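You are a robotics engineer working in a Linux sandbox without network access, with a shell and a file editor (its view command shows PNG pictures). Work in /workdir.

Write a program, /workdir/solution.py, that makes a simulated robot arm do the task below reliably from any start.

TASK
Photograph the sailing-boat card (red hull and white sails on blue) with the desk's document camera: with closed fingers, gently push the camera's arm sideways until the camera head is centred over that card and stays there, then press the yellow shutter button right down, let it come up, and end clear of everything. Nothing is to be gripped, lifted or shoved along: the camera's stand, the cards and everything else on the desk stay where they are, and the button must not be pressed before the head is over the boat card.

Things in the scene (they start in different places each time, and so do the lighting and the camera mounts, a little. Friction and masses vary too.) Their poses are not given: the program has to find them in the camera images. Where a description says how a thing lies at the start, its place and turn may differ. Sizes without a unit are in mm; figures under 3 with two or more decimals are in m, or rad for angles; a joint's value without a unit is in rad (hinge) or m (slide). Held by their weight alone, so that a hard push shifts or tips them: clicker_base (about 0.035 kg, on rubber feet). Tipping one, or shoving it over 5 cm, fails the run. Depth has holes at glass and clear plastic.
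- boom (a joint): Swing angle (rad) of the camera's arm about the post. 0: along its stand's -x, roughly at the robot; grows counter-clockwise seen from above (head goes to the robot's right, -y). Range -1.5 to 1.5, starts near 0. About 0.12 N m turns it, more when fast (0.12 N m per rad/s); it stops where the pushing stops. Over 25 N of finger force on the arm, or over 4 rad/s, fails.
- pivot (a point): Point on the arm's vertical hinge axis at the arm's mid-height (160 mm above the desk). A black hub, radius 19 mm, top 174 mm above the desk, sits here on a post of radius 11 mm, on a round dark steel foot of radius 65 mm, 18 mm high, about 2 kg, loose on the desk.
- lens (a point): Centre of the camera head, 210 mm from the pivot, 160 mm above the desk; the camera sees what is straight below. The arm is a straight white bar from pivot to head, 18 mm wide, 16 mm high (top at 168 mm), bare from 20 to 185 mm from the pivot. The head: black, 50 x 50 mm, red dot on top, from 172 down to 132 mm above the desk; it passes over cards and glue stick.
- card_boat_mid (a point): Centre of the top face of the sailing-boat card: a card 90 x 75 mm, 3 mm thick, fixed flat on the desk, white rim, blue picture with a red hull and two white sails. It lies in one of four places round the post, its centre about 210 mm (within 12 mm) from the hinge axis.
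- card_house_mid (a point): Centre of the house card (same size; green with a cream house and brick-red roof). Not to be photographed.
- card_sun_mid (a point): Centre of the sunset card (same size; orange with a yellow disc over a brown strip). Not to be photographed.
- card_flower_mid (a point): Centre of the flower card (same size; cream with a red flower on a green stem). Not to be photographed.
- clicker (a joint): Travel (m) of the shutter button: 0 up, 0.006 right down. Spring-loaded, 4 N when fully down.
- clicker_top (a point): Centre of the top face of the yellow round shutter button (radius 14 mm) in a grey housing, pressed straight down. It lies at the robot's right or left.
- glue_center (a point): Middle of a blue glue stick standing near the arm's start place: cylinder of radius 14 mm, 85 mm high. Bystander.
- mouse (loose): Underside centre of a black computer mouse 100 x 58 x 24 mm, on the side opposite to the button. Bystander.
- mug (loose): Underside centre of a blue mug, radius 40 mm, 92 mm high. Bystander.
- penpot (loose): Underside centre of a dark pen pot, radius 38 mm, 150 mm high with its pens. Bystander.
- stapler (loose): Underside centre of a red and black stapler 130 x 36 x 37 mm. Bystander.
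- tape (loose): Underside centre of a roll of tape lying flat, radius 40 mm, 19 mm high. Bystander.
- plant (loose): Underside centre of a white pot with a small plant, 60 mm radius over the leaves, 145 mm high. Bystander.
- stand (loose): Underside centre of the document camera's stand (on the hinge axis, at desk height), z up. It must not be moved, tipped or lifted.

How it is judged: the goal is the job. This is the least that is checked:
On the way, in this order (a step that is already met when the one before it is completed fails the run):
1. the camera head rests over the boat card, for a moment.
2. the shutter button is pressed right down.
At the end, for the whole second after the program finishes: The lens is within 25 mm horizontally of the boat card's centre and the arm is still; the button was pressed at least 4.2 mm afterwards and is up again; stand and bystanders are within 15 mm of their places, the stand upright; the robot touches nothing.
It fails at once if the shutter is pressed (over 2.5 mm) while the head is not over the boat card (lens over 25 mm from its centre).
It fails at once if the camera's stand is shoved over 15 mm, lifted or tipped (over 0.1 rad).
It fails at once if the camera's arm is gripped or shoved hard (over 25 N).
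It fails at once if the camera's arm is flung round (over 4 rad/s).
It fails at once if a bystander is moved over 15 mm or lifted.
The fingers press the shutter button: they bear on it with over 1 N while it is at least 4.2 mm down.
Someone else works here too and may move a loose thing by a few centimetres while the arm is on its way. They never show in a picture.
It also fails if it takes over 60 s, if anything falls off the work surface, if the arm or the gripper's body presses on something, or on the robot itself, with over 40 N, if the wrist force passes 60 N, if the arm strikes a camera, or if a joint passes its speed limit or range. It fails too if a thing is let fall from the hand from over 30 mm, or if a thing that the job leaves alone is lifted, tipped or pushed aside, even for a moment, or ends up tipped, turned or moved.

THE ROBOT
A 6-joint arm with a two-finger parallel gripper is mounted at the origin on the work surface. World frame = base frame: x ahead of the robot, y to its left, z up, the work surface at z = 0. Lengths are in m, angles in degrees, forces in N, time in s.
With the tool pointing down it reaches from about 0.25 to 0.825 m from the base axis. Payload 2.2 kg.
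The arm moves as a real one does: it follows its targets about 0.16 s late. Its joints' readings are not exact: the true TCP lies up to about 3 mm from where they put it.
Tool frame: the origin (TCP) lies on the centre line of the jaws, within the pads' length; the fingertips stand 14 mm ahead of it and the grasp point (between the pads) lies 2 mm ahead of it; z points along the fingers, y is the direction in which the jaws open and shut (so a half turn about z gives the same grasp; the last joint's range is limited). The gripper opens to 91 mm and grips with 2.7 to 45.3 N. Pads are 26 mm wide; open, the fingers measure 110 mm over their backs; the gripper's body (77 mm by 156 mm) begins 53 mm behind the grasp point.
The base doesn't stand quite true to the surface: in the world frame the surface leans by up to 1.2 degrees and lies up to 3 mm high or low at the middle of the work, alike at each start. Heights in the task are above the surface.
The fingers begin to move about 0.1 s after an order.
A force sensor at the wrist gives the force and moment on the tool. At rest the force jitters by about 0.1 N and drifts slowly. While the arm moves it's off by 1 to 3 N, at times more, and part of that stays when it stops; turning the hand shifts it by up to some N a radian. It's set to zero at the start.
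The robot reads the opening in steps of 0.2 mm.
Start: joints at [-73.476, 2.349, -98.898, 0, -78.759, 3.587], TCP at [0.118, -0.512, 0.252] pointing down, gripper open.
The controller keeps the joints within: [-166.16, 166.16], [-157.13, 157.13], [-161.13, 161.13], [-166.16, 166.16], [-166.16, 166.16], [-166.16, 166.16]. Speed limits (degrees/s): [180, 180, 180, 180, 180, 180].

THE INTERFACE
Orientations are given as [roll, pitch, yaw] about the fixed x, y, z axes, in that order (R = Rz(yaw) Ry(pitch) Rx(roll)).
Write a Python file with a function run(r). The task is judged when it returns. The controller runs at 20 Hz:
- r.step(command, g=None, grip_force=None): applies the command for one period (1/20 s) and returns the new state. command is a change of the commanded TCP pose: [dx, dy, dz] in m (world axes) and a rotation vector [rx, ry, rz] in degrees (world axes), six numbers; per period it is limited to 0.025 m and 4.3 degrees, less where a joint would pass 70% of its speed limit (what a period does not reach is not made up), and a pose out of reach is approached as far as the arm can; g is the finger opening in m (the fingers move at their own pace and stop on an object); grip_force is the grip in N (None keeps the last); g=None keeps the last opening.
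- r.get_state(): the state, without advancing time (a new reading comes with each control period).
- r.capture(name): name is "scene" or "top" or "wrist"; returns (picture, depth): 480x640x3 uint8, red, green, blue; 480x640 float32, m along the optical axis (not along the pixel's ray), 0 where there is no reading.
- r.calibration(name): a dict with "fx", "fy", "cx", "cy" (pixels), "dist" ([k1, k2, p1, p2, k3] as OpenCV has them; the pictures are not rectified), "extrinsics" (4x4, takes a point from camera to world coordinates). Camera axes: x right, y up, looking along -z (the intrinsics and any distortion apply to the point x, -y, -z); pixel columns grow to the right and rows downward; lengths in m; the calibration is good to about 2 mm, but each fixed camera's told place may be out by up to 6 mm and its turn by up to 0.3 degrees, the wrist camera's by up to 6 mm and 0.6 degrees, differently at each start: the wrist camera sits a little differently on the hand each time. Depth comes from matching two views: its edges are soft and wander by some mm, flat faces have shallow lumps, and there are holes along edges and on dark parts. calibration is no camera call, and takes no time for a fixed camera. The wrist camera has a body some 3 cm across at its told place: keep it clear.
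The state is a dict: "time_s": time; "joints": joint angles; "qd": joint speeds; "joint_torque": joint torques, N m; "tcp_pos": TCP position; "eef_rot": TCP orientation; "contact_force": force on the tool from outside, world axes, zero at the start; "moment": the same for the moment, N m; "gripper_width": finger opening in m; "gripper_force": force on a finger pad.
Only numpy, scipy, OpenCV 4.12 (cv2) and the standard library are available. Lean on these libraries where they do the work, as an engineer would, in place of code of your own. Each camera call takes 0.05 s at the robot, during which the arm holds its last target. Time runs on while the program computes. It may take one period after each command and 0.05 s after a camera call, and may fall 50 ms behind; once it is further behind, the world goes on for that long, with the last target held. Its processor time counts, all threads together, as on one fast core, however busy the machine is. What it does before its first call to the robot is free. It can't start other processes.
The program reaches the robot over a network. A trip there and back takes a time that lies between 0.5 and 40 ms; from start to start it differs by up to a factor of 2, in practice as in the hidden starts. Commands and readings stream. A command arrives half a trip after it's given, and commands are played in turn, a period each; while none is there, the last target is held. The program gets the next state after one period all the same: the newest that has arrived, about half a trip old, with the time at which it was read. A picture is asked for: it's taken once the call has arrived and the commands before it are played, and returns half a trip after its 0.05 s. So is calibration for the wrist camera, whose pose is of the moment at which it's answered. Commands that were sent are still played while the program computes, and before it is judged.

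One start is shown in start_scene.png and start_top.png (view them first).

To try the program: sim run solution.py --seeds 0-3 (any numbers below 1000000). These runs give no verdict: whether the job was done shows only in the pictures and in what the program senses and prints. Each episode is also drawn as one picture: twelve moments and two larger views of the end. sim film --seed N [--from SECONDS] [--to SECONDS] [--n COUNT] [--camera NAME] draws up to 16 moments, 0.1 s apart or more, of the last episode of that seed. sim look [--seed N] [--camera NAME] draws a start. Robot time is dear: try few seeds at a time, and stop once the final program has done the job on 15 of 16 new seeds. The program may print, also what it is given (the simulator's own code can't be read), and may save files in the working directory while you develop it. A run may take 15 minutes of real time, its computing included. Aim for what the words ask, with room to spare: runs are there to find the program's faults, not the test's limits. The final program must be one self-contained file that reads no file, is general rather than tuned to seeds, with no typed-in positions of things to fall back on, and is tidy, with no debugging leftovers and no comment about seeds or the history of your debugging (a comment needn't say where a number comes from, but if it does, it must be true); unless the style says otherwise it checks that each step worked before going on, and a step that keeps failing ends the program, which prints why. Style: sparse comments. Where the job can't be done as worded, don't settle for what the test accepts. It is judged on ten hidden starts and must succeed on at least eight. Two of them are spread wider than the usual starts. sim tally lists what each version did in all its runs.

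View /workdir/start_scene.png

View /workdir/start_top.png

```bash
cd /workdir; ls -la; sim --help; sim run --help; sim look --help; sim film --help; nproc; python3 -V
```

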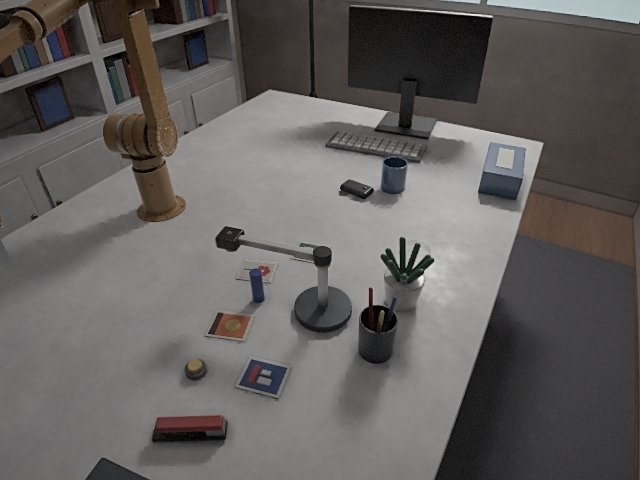

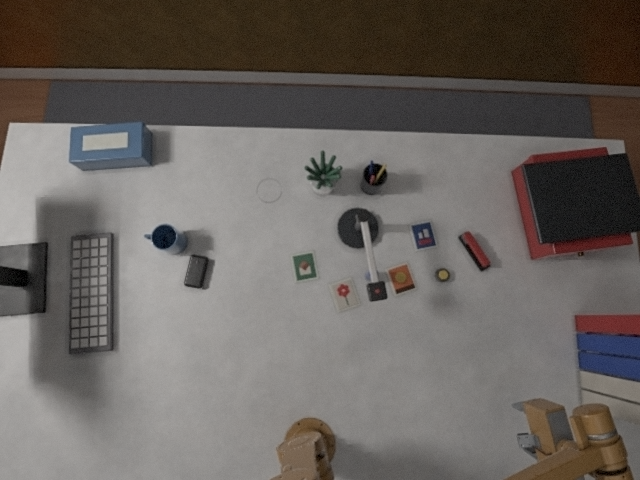

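```text
total 800
drwxr-xr-x  3 agent agent   4096 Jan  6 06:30 .
drwxr-xr-x 23 root  root    4096 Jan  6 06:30 ..
drwxr-xr-x  2 agent agent   4096 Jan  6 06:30 pics
-rw-r--r--  1 agent agent 403411 Jan  1  1970 start_scene.png
-rw-r--r--  1 agent agent 398721 Jan  1  1970 start_top.png
usage: sim [-h] {run,look,film,tally} ...

positional arguments:
  {run,look,film,tally}

options:
  -h, --help            show this help message and exit
usage: sim run [-h] [--seeds SEEDS] [--film] program

positional arguments:
  program

options:
  -h, --help     show this help message and exit
  --seeds SEEDS
  --film
usage: sim look [-h] [--seed SEED] [--camera CAMERA]

options:
  -h, --help       show this help message and exit
  --seed SEED
  --camera CAMERA
usage: sim film [-h] [--seed SEED] [--from START] [--to STOP] [--n N]
                [--camera CAMERA]

options:
  -h, --help       show this help message and exit
  --seed SEED
  --from START
  --to STOP
  --n N
  --camera CAMERA
4
Python 3.13.15
```

```bash
cd /workdir; mkdir -p d; cat > grab.py <<'E'
import numpy as np, pickle, time, os
def run(r):
    o={}
    for n in ("top","scene","wrist"):
        o[n]=(r.capture(n), r.calibration(n))
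    o['s']=r.get_state()
    k=len(os.listdir('/workdir/d'))
    pickle.dump(o,open(f'/workdir/d/g{k}.pkl','wb'))
    print(k,o['s'])
    if k==0:
        for n in ("top","scene","wrist"): print(n,o[n][1])
E
sim run grab.py --seeds 0; ls d pics; for s in 1 2 3; do sim look --seed $s --camera top; done
```

```text
seed 0: ran (1.54 s)
  peaks (forces smoothed over 0.04 s; joint_speed as a share of its limit): {'wrist_N': 0.01, 'joint_speed': 0.0}
  printed:
    0 {'time_s': 0.2333, 'joints': array([-7.34768212e+01,  2.38541975e+00, -9.89529460e+01,  7.38244213e-03,
           -7.87580802e+01,  3.58670630e+00]), 'qd': array([ 0.18505389, -0.11534545, -0.13880631, -0.19493388, -0.01857865,
           -0.04572497]), 'joint_torque': array([  0.09889491, -21.40508019,  18.24412027,  -0.376623  ,
            -0.12010977,   0.0392644 ]), 'tcp_pos': array([ 0.11746028, -0.51129352,  0.25163898]), 'eef_rot': array([-1.79998809e+02,  9.67099964e-02, -7.70649718e+01]), 'contact_force': array([-0.01219066, -0.03297344, -0.05486105]), 'moment': array([-0.00195994, -0.0011463 ,  0.00792497]), 'gripper_force': 0.0, 'gripper_width': 0.09126000000000001}
    top {'fx': 398.0027857913564, 'fy': 398.0027857913564, 'cx': 324.04313515160345, 'cy': 236.80694066057143, 'dist': array([-0.03378983,  0.        ,  0.        ,  0.        ,  0.        ]), 'extrinsics': array([[-0.02557014,  0.97911592, -0.20168832,  0.36365921],
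           [-0.99962931, -0.02315639,  0.01431845, -0.00310887],
           [ 0.00934904,  0.20197968,  0.97934509,  1.23344265],
           [ 0.        ,  0.        ,  0.        ,  1.        ]])}
    scene {'fx': 431.91976918665904, 'fy': 431.91976918665904, 'cx': 319.4768350103286, 'cy': 239.46097411345627, 'dist': array([-0.08106097,  0.        ,  0.        ,  0.        ,  0.        ]), 'extrinsics': array([[ 0.89431553, -0.27667748,  0.35163802,  0.94706043],
           [ 0.44732563,  0.57039309, -0.68887698, -0.71969512],
           [-0.00997515,  0.77337009,  0.63387633,  0.76674616],
           [ 0.        ,  0.        ,  0.        ,  1.        ]])}
    wrist {'fx': 370.0167648377364, 'fy': 370.0167648377364, 'cx': 320.4280992508945, 'cy': 235.3035676530524, 'dist': array([-0.03352396,  0.        ,  0.        ,  0.        ,  0.        ]), 'extrinsics': array([[-9.74680670e-01,  2.16796246e-01,  5.47446655e-02,
             1.31887683e-01],
           [-2.23601322e-01, -9.44799361e-01, -2.39492414e-01,
            -5.74791188e-01],
           [-1.98331324e-04, -2.45669606e-01,  9.69353602e-01,
             3.88554456e-01],
           [ 0.00000000e+00,  0.00000000e+00,  0.00000000e+00,
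             1.00000000e+00]])}
1 run
d:
g0.pkl

pics:
picture: /workdir/pics/look_1.png
picture: /workdir/pics/look_2.png
picture: /workdir/pics/look_3.png
```

```bash
cd /workdir; python3 -c "
import cv2,numpy as np,pickle
o=pickle.load(open('d/g0.pkl','rb'))
rows=[]
for n in ('top','scene','wrist'):
    im,d=o[n][0]
    dd=cv2.applyColorMap(np.clip(d/1.6*255*4%256,0,255).astype('u1'),cv2.COLORMAP_TURBO);dd[d==0]=0
    rows.append(np.hstack([im[...,::-1],dd]))
cv2.imwrite('a.png',np.vstack(rows))
ims=[cv2.imread(f'pics/look_{i}.png') for i in (1,2,3)];print([i.shape for i in ims])
cv2.imwrite('b.png',np.vstack(ims))
"; ls pics
```

View /workdir/a.png

View /workdir/b.png

```text
[(480, 640, 3), (480, 640, 3), (480, 640, 3)]
look_1.png
look_2.png
look_3.png
```

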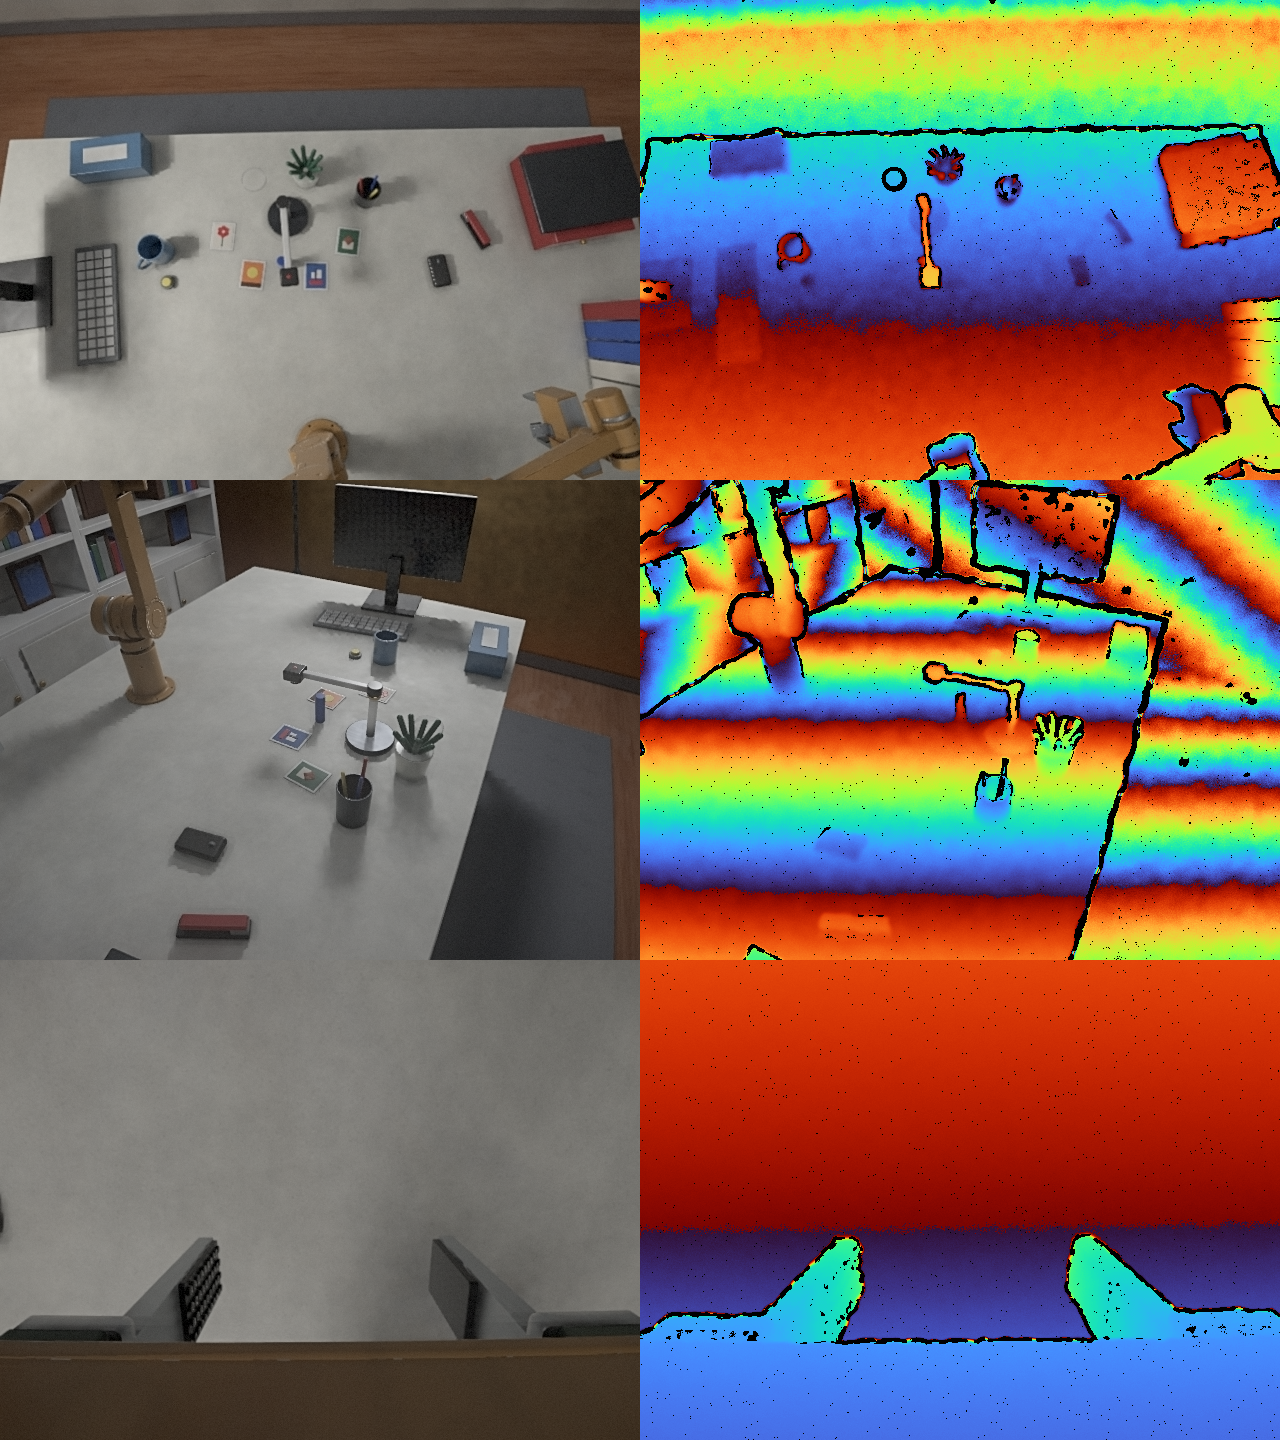

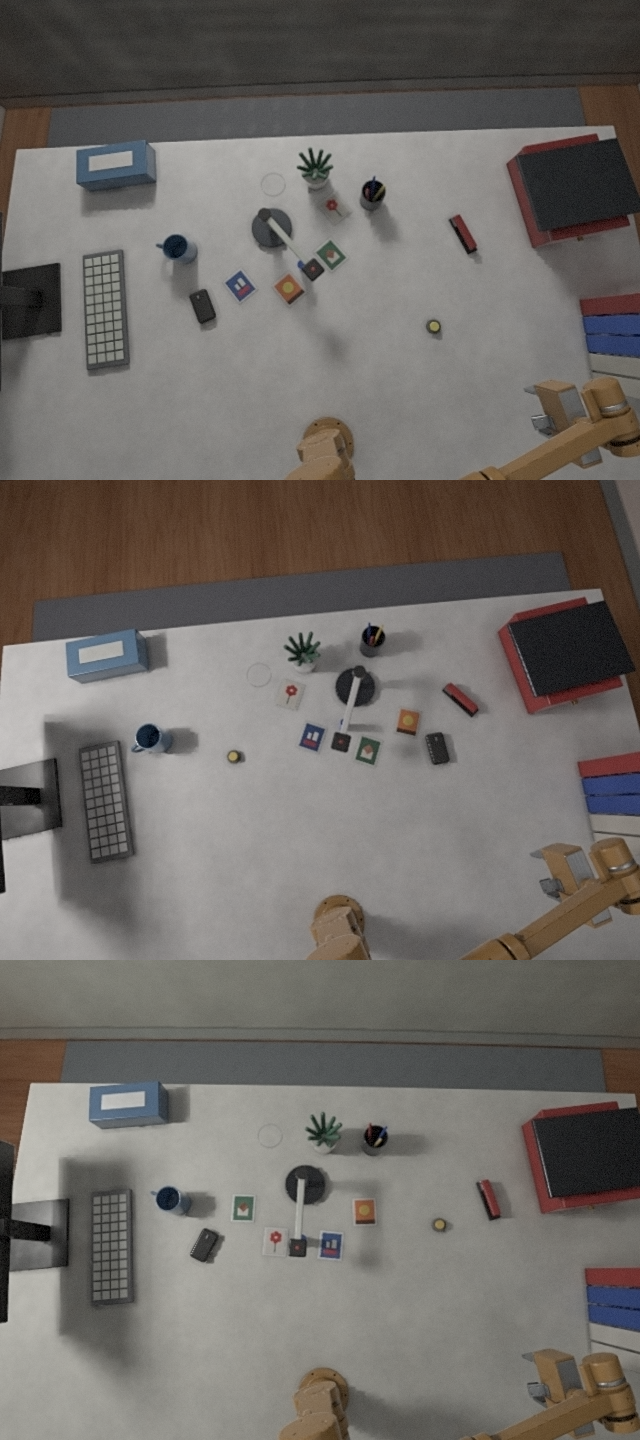

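```bash
cd /workdir; cat > an.py <<'E'
import cv2,numpy as np,pickle
def cloud(d,c):
    K=np.array([[c['fx'],0,c['cx']],[0,c['fy'],c['cy']],[0,0,1]])
    u,v=np.meshgrid(np.arange(640.),np.arange(480.))
    n=cv2.undistortPoints(np.stack([u,v],-1).reshape(-1,1,2),K,np.array(c['dist'])).reshape(480,640,2)
    p=np.dstack([n[...,0],-n[...,1],-np.ones((480,640))])*d[...,None]
    T=c['extrinsics'];return p@T[:3,:3].T+T[:3,3]
if __name__=='__main__':
  o=pickle.load(open('d/g0.pkl','rb'))
  for n in ('top','scene','wrist'):
    (im,d),c=o[n];P=cloud(d,c)
    m=(d>0)&(abs(P[...,2])<.03)&(P[...,0]>.1)&(P[...,0]<.85)&(abs(P[...,1])<.7)
    Q=P[m]
    for i in range(4):
        A=np.c_[Q[:,:2],np.ones(len(Q))];w=np.linalg.lstsq(A,Q[:,2],rcond=None)[0];e=Q[:,2]-A@w;Q=Q[abs(e)<2.5*e.std()]
    print(n,w,e.std())
    h=P[...,2]-P[...,:2]@w[:2]-w[2]
    if n=='top':
        np.set_printoptions(linewidth=200)
        print((h[190:292:3,275:302]*1000*(d[190:292:3,275:302]>0)).astype(int))
        for uv in [(284,203),(289,277),(316,276),(168,282)]: print(P[uv[1],uv[0]],h[uv[1],uv[0]],im[uv[1],uv[0]])
        cv2.imwrite('a.png',cv2.resize(im[170:310,140:400,::-1],None,fx=5,fy=5,interpolation=cv2.INTER_CUBIC))
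E
python3 an.py
```

View /workdir/a.png

```text
top [-0.00596112 -0.01003946  0.00178525] 0.003088314898578337
[[  2   3   1   1   0   0   4   3   4   0  -4   0  -1   0   0  -5  -2   0  -6  -6   1   3   1   0   0   1  -1]
 [ -1   5  10  19   0  44   0   0   0   0   0   0  16   6  -1  -2  -2   2  -3   0  -1  -1   0   0   0   0   1]
 [ 22   0   0   0   0 162 168 170 166 160   0   0   0   0  26  14   6   5   3  -2   2   0  -3   5   4   0   5]
 [ 29   0   0 158 168 172 171 171 178 175 170 164   0   0   0  43  27  16  15  15  14  15  17   9  15  19  14]
 [ 21   0   0   0 156 170 170 173 174 169 173 169 154   0   0   0  39  27  22  18  22  19  17  16  16   0  21]
 [ 19  26  39   0   0 141 158 168 172 175 172 172 165 150   0   0  43  25  18  15  14  14  17  17  16  16  19]
 [ 19  20  21  32   0   0   0 138 154 162 163 167 157 139 110   0  45  23  16  15  16  16  19  15  20  17  15]
 [ 19  18  19  29  43   0   0   0 145 158 167 160 152 126  90  61  38  26  20  13  14  19  17  20  17  14  16]
 [ 16  18  17  19  46   0   0 140 159 161 162 153 129  93  61  40  24  23  18  17  26  24  20  18  22  16  23]
 [ 14  19  19  23  38   0   0   0 161 161 152 130   0  54  32  23  23  22  20  22  20  26  22  24  24  26  21]
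 [ 18  13  18  14  27  51   0 133 151 161 150 122   0  56  29  22  16  14  17  19  21  24  24  24  22  21  22]
 [ 22  22  24  16  27  51   0 133 157 164 156   0   0   0   0   0  23  16  19  19  25  22  18  23  21  18  17]
 [ 16  18  21  16  23  42   0 130 154 163 159   0   0   0   0  32  24  23  20  17  21  19  19  18  21  17  19]
 [ 16  14  19  17  26  45   0 130 154 162 164 147   0   0   0  29  23  16  18  17  15  23  17  18  18  15  17]
 [  5  13  15  21  24  42   0   0 148 163 160 146   0   0   0  36  21  17  18  17  15  18  18  12  11   9   7]
 [  1   5   6  11  12  31   0   0 145 163 162 154   0   0   0   0  27  20  16  13  11  10   8  10   0   0   5]
 [ -2  -1  -1   1   0  29   0   0   0 165 163 157 141   0   0  46  20  12   7   3   3   1   1   1   4   0   2]
 [  4   0   1   1   9  22   0   0 136 155 163 158 146 118  79  45  27   9   5   7   5   0   4   1   4   3   0]
 [  2   1   0  -1   4   8  22  51  95 132 154 161 156 130   0   0  33  11   4   4   0   2   6   0   0   0  -2]
 [  4  -2   1   0  -1  -1  -1  17  46   0 137 162 161 147   0   0   0  23  13   6   1  -2   4   1  -2  -3  -1]
 [  1   2   0   2   1   3   2   9  31   0 132 161 167 152 119   0  38  18   3   3   0   4   0   0  -2  -2  -6]
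 [  3   2   0   2   4   2   6  11  25   0 124 158 162 147   0   0  14   1   1  -3  -2  -4   1  -4  -1  -2  -1]
 [  0   0   4  10  18  23  32  44  55   0   0 152 160   0   0   0  16   0  -2  -2   0  -6   0   0   0  -2  -2]
 [  5  13   0  37  59  72  76  83  90 104   0 152 161 161 146   0   0  23   9   1  -6  -4   0  -1  -1   0  -4]
 [  4   9  17  29  49  66  75  81  89 104   0 151 160 163 165 148 121   0  47  18   4   0   3   1   1   0   0]
 [  0   0  -1   3  10  24  47  67  80   0   0   0 162 164 163 159 152 131  95  66  37  19  20   8   2   2   0]
 [ -4   0   3  13   0   0   0   0   0 148 158 167 168 168 169 168 166 161 156 148 140 133 122   0   0   0   8]
 [  0   0   3  14  38   0   0   0 164 171 173 171 169 172 171 170 169 171 169 172 166 170 163 158   0   0   0]
 [ -1  -2   3  18  49   0   0   0 163 170 172 171 171 173 171 172 174 170 170 177 172 169 166 150   0   0   0]
 [  0   0   4  21   0   0   0   0 163 167 172 168 171 174 171 169 170 174 169 172 172 167 164   0   0   0  21]
 [  2  -1   6  19  44   0   0 137 154 165 173 170 177 171 171 174 172 173 174 175 170 165 162   0   0   0  22]
 [  0  -2   1   8  17  40   0   0   0 162 169 170 170 176 175 171 173 173 173 170 169 170 162   0   0   0  30]
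 [  1   2  -2  -1   7  23   0   0   0   0   0   0 126 128 131 133   0   0   0   0   0   0   0   0   0   0  18]
 [  0   0   0  -1   1   5  13  13  19  19  18  17  13  13  10  11   3   8   4   6   9  11  15  21   8   7  -1]]
[0.68089984 0.08996854 0.17061396] 0.17379087006497648 [52 51 50]
[0.47530532 0.07779471 0.16956289] 0.1713920090000125 [107  73  72]
[0.49411052 0.00697006 0.00061509] 0.0018452746391969927 [123 122 129]
[0.48489491 0.46081065 0.01315573] 0.018887291114097596 [193 183 124]
scene [-0.01037384 -0.00716554  0.00742859] 0.002335385070540061
wrist [ 0.00445336 -0.00760854  0.0041431 ] 0.0007841417758818422
```

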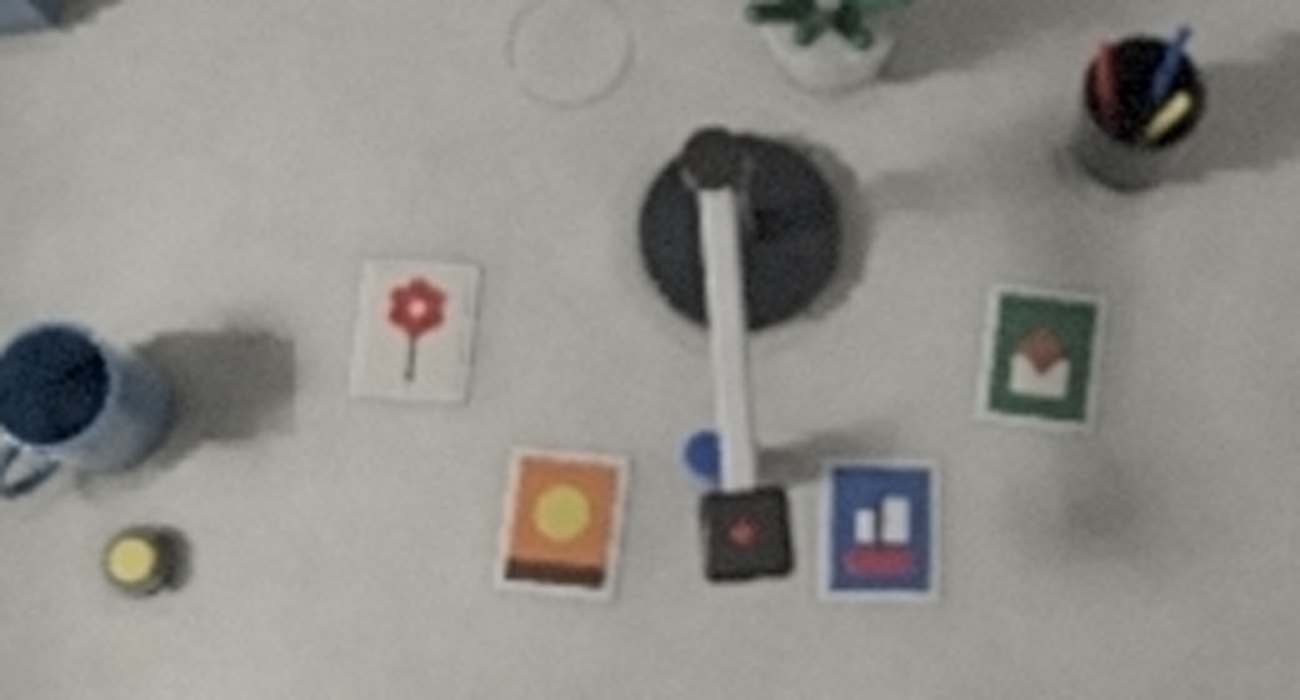

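```bash
cd /workdir; cat > grab2.py <<'E'
import numpy as np, pickle
from scipy.spatial.transform import Rotation as R
def run(r):
    s=r.get_state(); st={'p':np.array(s['tcp_pos']),'R':R.from_euler('xyz',s['eef_rot'],degrees=True)}
    out=[];log=[]
    def go(p,yaw,v=.3,settle=8):
        p=np.array(p);Rt=R.from_euler('xyz',[180,0,yaw],degrees=True)
        dp=p-st['p'];dr=(Rt*st['R'].inv()).as_rotvec(degrees=True)
        n=int(max(np.linalg.norm(dp)/v,np.linalg.norm(dr)/50,.3)*20)+1
        w=np.diff((1-np.cos(np.linspace(0,np.pi,n+1)))/2)
        for k in w: s=r.step(np.r_[dp*k,dr*k],g=0);log.append(s)
        for k in range(settle): s=r.step(np.zeros(6));log.append(s)
        st['p']=p;st['R']=Rt
        print(p,yaw,np.round(s['tcp_pos']-p,4),np.round(s['eef_rot'],2),np.round(s['joints']),np.round(s['contact_force'],2),s['gripper_width'])
    def snap(n='wrist'):
        out.append((n,r.capture(n),r.calibration(n),r.get_state()))
    go([.4,-.3,.33],-40,settle=0)
    go([.58,.05,.33],0);snap();snap('top')
    go([.55,.07,.30],-90);snap();snap('top');snap('scene')
    go([.55,.07,.30],90);snap()
    go([.485,.46,.25],45);snap()
    go([.485,.46,.09],45);snap()
    go([.485,.46,.045],45);snap();snap('scene')
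    pickle.dump((out,log),open('/workdir/d/e0.pkl','wb'))
E
sim run grab2.py --seeds 0; python3 -c "
import cv2,numpy as np,pickle
o,l=pickle.load(open('d/e0.pkl','rb'))
ims=[x[1][0][...,::-1] for x in o]
ims=[ims[i] for i in (0,2,5,6,7,8,1,3,4)]
cv2.imwrite('a.png',np.vstack([np.hstack(ims[i:i+3]) for i in (0,3,6)]))
"
```

View /workdir/a.png

```text
seed 0: ran (14.94 s)
  peaks (forces smoothed over 0.04 s; joint_speed as a share of its limit): {'wrist_N': 1.79, 'joint_speed': 0.52}
  printed:
    [ 0.4  -0.3   0.33] -40 [-0.0165 -0.0116 -0.0022] [-179.94   -0.4   -41.95] [-35.  -4. -97.   0. -87.   7.] [-1.9   0.99 -0.02] 0.00054
    [0.58 0.05 0.33] 0 [-0.0002 -0.0011  0.001 ] [-1.7998e+02 -1.0000e-01 -1.1000e-01] [  8.   9. -83.   0. -88.   8.] [-2.98 -1.52 -0.18] 0.00054
    [0.55 0.07 0.3 ] -90 [ 0.0004 -0.0002  0.0012] [ 1.7995e+02 -8.0000e-02 -8.9960e+01] [ 11.   6. -90.  -0. -84. 101.] [ 0.4   0.08 -0.33] 0.00054
    [0.55 0.07 0.3 ] 90 [-0.      0.0002  0.0008] [ 1.7992e+02 -4.0000e-02  9.0090e+01] [ 11.   6. -90.   0. -84. -79.] [-1.77 -5.22 -0.27] 0.00054
    [0.485 0.46  0.25 ] 45 [ 0.0003 -0.0017  0.0007] [-1.7993e+02 -9.0000e-02  4.4940e+01] [ 46.  23. -75.   0. -82.   1.] [-3.17 -3.42 -0.04] 0.00054
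    [0.485 0.46  0.09 ] 45 [0.0008 0.0009 0.0033] [-179.93   -0.25   44.97] [ 46.  30. -84.   0. -66.   1.] [-2.97 -3.23  0.12] 0.00054
    [0.485 0.46  0.045] 45 [-0.     -0.0005  0.0006] [ 1.8e+02 -6.0e-02  4.5e+01] [ 46.  33. -86.  -0. -62.   1.] [-3.7  -3.29 -0.11] 0.00054
seed 0 drawn, picture: /workdir/pics/film_2_0.png
1 run
```

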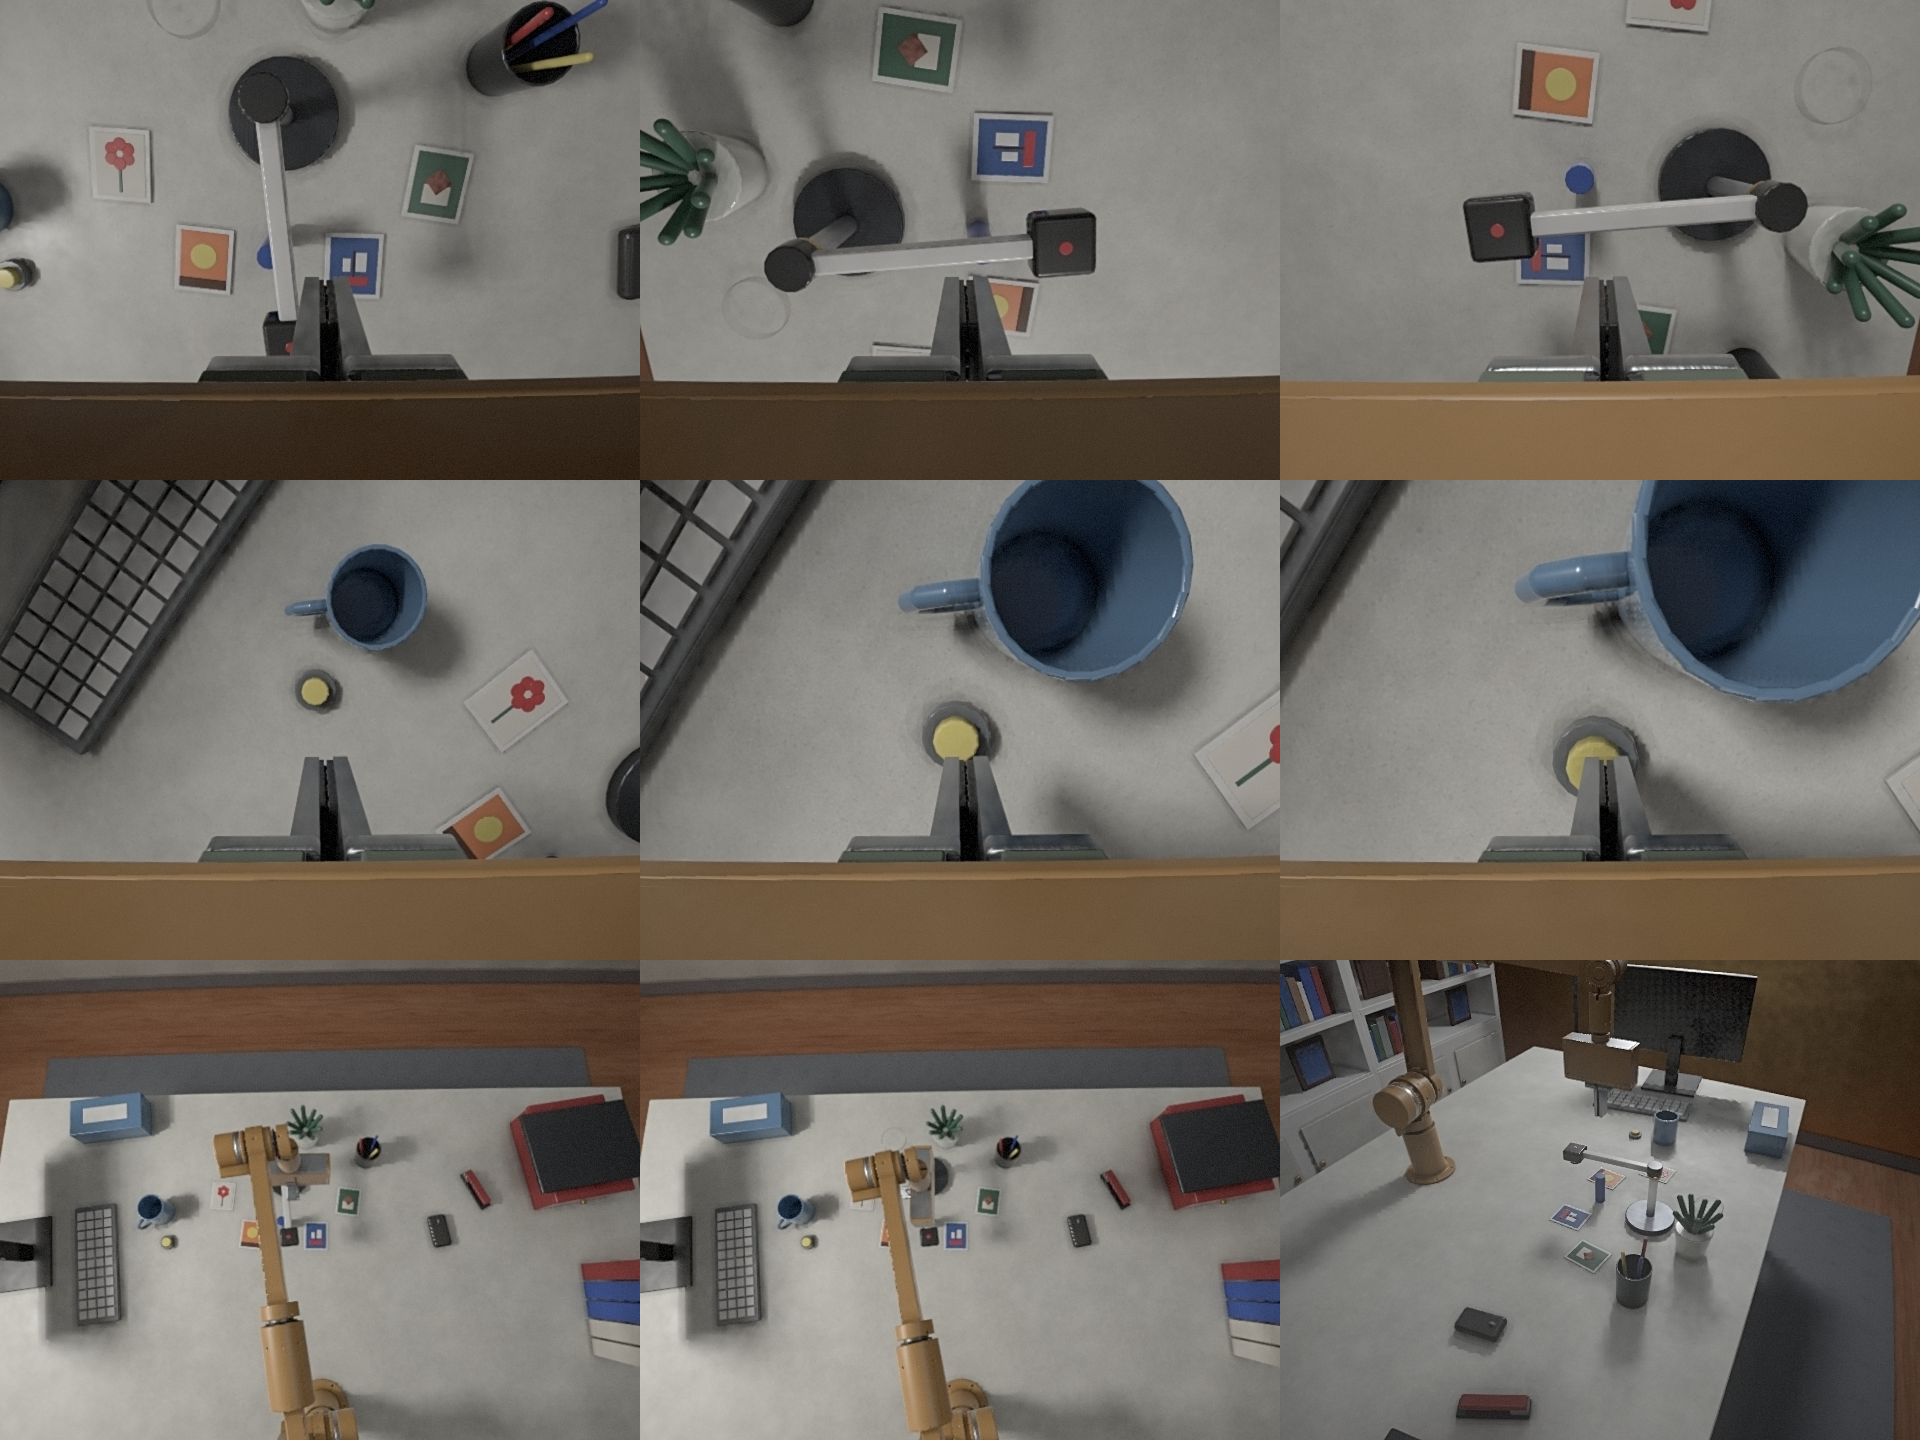

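```bash
cd /workdir; cat > an2.py <<'E'
from an import *
from scipy.spatial.transform import Rotation as R
np.set_printoptions(linewidth=220,precision=4,suppress=True)
o,l=pickle.load(open('d/e0.pkl','rb'))
for i,(n,(im,d),c,s) in enumerate(o):
    if n!='wrist':continue
    P=cloud(d,c);Rm=R.from_euler('xyz',s['eef_rot'],degrees=True).as_matrix()
    print(i,'cam in tool',(c['extrinsics'][:3,3]-s['tcp_pos'])@Rm)
    m=(d>0)&(abs(P[...,2])<.02);Q=P[m]
    for k in range(5):
        A=np.c_[Q[:,:2]-s['tcp_pos'][:2],np.ones(len(Q))];w=np.linalg.lstsq(A,Q[:,2],rcond=None)[0];e=Q[:,2]-A@w;Q=Q[abs(e)<2.5*e.std()]
    print('  plane',w,e.std())
    h=P[...,2]-(P[...,:2]-s['tcp_pos'][:2])@w[:2]-w[2]
    hsv=cv2.cvtColor(im,cv2.COLOR_RGB2HSV)
    red=((hsv[...,0]<8)|(hsv[...,0]>172))&(hsv[...,1]>90)&(h>.16)&(h<.18)&(d>0)
    if red.any():print('  red',red.sum(),P[red].mean(0),np.median(h[red]),np.median(im[red],0))
    y=(abs(hsv[...,0]-26.)<6)&(hsv[...,1]>90)&(h>.008)&(h<.04)&(d>0)
    if y.any():
        print('  yel',y.sum(),P[y].mean(0),np.median(h[y]),np.median(hsv[y],0))
        if i>=7:
            rr=np.linalg.norm(P[...,:2]-P[y].mean(0)[:2],axis=-1)
            print([round(1000*float(np.median(h[(rr>a)&(rr<a+.002)&(d>0)&(h<.03)])),1) for a in np.arange(0,.032,.002)])
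    T=(P-s['tcp_pos'])@Rm
    if i in(6,2):
        for v in range(272,384,6):
            m=(d[v]>0)&(d[v]<.17);m[:270]=0;m[380:]=0
            if m.any(): q=T[v][m];print(v,np.flatnonzero(m)[[0,-1]],q[0],q[-1],np.median(q,0), q[:,0].max())
a=np.hstack([cv2.resize(o[i][1][0][200:390,250:400,::-1],None,fx=4,fy=4,interpolation=cv2.INTER_CUBIC) for i in (5,7,8)])
cv2.imwrite('a.png',a)
E
python3 an2.py
```

View /workdir/a.png

View /workdir/pics/film_2_0.png

```text
0 cam in tool [ 0.0649  0.0002 -0.137 ]
  plane [-0.0076 -0.     -0.0011] 0.0009607054750088657
  red 19 [0.4696 0.0793 0.1748] 0.17496736061907775 [105.  58.  58.]
  yel 144 [0.5712 0.2203 0.0208] 0.01928922168649118 [ 25. 109.  73.]
2 cam in tool [ 0.0649  0.0002 -0.137 ]
  plane [ 0.0035 -0.0065 -0.0011] 0.0009151163335163377
  red 152 [0.4712 0.0807 0.1724] 0.17382188769502543 [121.  61.  61.]
  yel 1 [0.5029 0.1926 0.0074] 0.009454303093381886 [ 23.  91. 162.]
278 [310 345] [ 0.0044 -0.0047  0.0228] [0.0061 0.0111 0.0186] [0.0082 0.0071 0.0129] 0.009420873987307886
284 [304 347] [ 0.0048 -0.0071  0.0146] [0.0021 0.0122 0.0213] [0.0089 0.0031 0.0042] 0.009561046117194131
290 [302 350] [ 0.004  -0.0077  0.0098] [-0.0004  0.0136  0.0203] [ 0.0085  0.0024 -0.0012] 0.00929712050606193
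296 [302 352] [ 0.0064 -0.0071 -0.0023] [0.0008 0.0137 0.0107] [ 0.0087  0.003  -0.0076] 0.009532832414144607
302 [301 355] [ 0.0003 -0.008   0.0057] [0.0008 0.0144 0.0046] [ 0.0086  0.0029 -0.0126] 0.009585076462119127
308 [301 356] [-0.0012 -0.0079  0.0031] [-0.0004  0.0146  0.0013] [ 0.0088  0.0033 -0.0181] 0.010134638273635732
314 [301 358] [ 0.0076 -0.0066 -0.0204] [-0.0018  0.0152 -0.0012] [ 0.0089  0.0032 -0.0229] 0.010132116060354598
320 [299 359] [ 0.0073 -0.0071 -0.0241] [ 0.0065  0.0132 -0.0226] [ 0.0088  0.0029 -0.0271] 0.01018847650026948
326 [296 361] [ 0.0031 -0.0084 -0.0205] [-0.0004  0.015  -0.0138] [ 0.0086  0.0028 -0.0308] 0.009422951501806182
332 [295 364] [-0.0015 -0.0091 -0.0162] [-0.0122  0.0184  0.0032] [ 0.0089  0.0053 -0.0352] 0.010104903378904748
338 [293 366] [-0.0096 -0.0107 -0.0063] [-0.0141  0.0191  0.0015] [ 0.0087  0.0016 -0.0385] 0.009941480988366768
344 [292 368] [-0.0065 -0.0103 -0.016 ] [-0.0068  0.0176 -0.0156] [ 0.0088  0.0039 -0.042 ] 0.010440795950585507
350 [292 367] [ 0.0034 -0.0086 -0.0362] [ 0.0078  0.0133 -0.0435] [ 0.009   0.0033 -0.0455] 0.010378983226449949
356 [277 379] [ 0.0082 -0.0118 -0.0472] [ 0.014   0.0145 -0.0564] [ 0.0123  0.0026 -0.0537] 0.0159520646265529
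362 [270 379] [ 0.0149 -0.0117 -0.0603] [ 0.0155  0.0137 -0.0613] [ 0.0148  0.0016 -0.0602] 0.015933851798867617
368 [270 379] [ 0.0149 -0.0114 -0.0628] [ 0.015   0.0135 -0.063 ] [ 0.0148  0.0008 -0.0626] 0.015713254786321885
374 [270 379] [ 0.0145 -0.0112 -0.0645] [ 0.0152  0.0131 -0.0655] [ 0.0141  0.0015 -0.0638] 0.015657257246705525
380 [270 379] [ 0.0159 -0.0106 -0.0686] [ 0.0169  0.0123 -0.07  ] [ 0.0144  0.003  -0.0665] 0.01735080651133783
5 cam in tool [ 0.0649  0.0001 -0.137 ]
  plane [-0.014  -0.0107 -0.0011] 0.0008941923737270382
  red 167 [0.4744 0.0721 0.1736] 0.17366021524617267 [120.  64.  63.]
6 cam in tool [ 0.0649  0.0002 -0.137 ]
  plane [-0.013   0.0186 -0.0018] 0.006097465961166707
  yel 482 [0.4805 0.4352 0.0152] 0.01917856023339635 [ 25. 105. 161.]
278 [308 345] [ 0.0044 -0.0056  0.0229] [0.0045 0.0114 0.0227] [0.0067 0.0067 0.0168] 0.009093793768647742
284 [305 347] [ 0.0084 -0.0062  0.0055] [0.0048 0.0118 0.0145] [0.009  0.0033 0.0039] 0.010192072653591077
290 [302 349] [ 0.0026 -0.0079  0.0131] [0.0042 0.0122 0.0092] [ 0.0087  0.0022 -0.0016] 0.00959052490883856
296 [302 350] [ 0.006  -0.0071 -0.0014] [ 0.007   0.0116 -0.0036] [ 0.0088  0.0025 -0.0077] 0.009817478934289775
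302 [301 354] [-0.0019 -0.0082  0.0105] [-0.0047  0.0152  0.0166] [ 0.0086  0.0029 -0.0128] 0.009939316504381533
308 [302 355] [ 0.0076 -0.0064 -0.0156] [ 0.0059  0.0128 -0.0121] [ 0.009   0.003  -0.0185] 0.009782433940200135
314 [300 357] [ 0.0058 -0.0071 -0.0166] [ 0.0014  0.0141 -0.0078] [ 0.0088  0.0031 -0.0228] 0.01047056392756793
320 [297 359] [-0.0082 -0.0098  0.0061] [-0.0021  0.0151 -0.0059] [ 0.0088  0.0027 -0.0271] 0.00967633189962812
326 [296 362] [ 0.0064 -0.0079 -0.0267] [-0.006   0.0167 -0.0034] [ 0.0089  0.0029 -0.0315] 0.009868320200658105
332 [296 365] [ 0.0056 -0.0077 -0.0292] [-0.0144  0.0194  0.007 ] [ 0.0088  0.0031 -0.035 ] 0.010082119600472115
338 [295 366] [ 0.005  -0.0079 -0.032 ] [-0.0065  0.0173 -0.0119] [ 0.0087  0.0031 -0.0385] 0.009832897050934273
344 [293 366] [ 0.004  -0.0084 -0.0338] [ 0.0067  0.0137 -0.0386] [ 0.0088  0.003  -0.042 ] 0.010062806511724007
350 [292 368] [-0.0025 -0.0094 -0.0267] [ 0.007   0.0138 -0.0423] [ 0.0091  0.0031 -0.0457] 0.010263286950804338
356 [270 379] [ 0.     -0.0156 -0.0343] [ 0.0153  0.0142 -0.0585] [ 0.0123  0.0027 -0.0538] 0.015656436259116516
362 [270 379] [ 0.015  -0.0117 -0.0605] [ 0.0155  0.0137 -0.0614] [ 0.0147  0.     -0.0601] 0.016194326080620918
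368 [270 379] [ 0.0149 -0.0114 -0.0628] [ 0.0151  0.0135 -0.0631] [ 0.0147 -0.0011 -0.0625] 0.015764989494252927
374 [270 379] [ 0.0147 -0.0111 -0.0648] [ 0.0153  0.0131 -0.0656] [ 0.0145 -0.0005 -0.0645] 0.015808501546487226
380 [270 379] [ 0.0158 -0.0106 -0.0685] [ 0.0172  0.0123 -0.0705] [ 0.0153 -0.0007 -0.0678] 0.01829542305797259
7 cam in tool [ 0.0649  0.0001 -0.137 ]
  plane [-0.0117 -0.0049 -0.0045] 0.0015016426019713715
  yel 1278 [0.4822 0.4604 0.0174] 0.022130286748732145 [ 25. 105. 171.]
[22.6, 22.3, 22.3, 22.4, 22.2, 21.4, 16.2, 12.5, 12.2, 10.8, 2.5, -0.0, -0.3, -0.3, -0.4, -0.4]
8 cam in tool [ 0.0649  0.0002 -0.137 ]
  plane [-0.0116 -0.0039 -0.004 ] 0.0009299998941265126
  yel 884 [0.4843 0.4666 0.018 ] 0.022161937306658115 [ 25. 104. 158.]
[23.5, 22.8, 22.0, 19.9, 14.9, 13.0, 12.1, 10.1, 4.1, 0.6, 0.4, 0.2, 0.0, 0.0, -0.1, -0.0]
```

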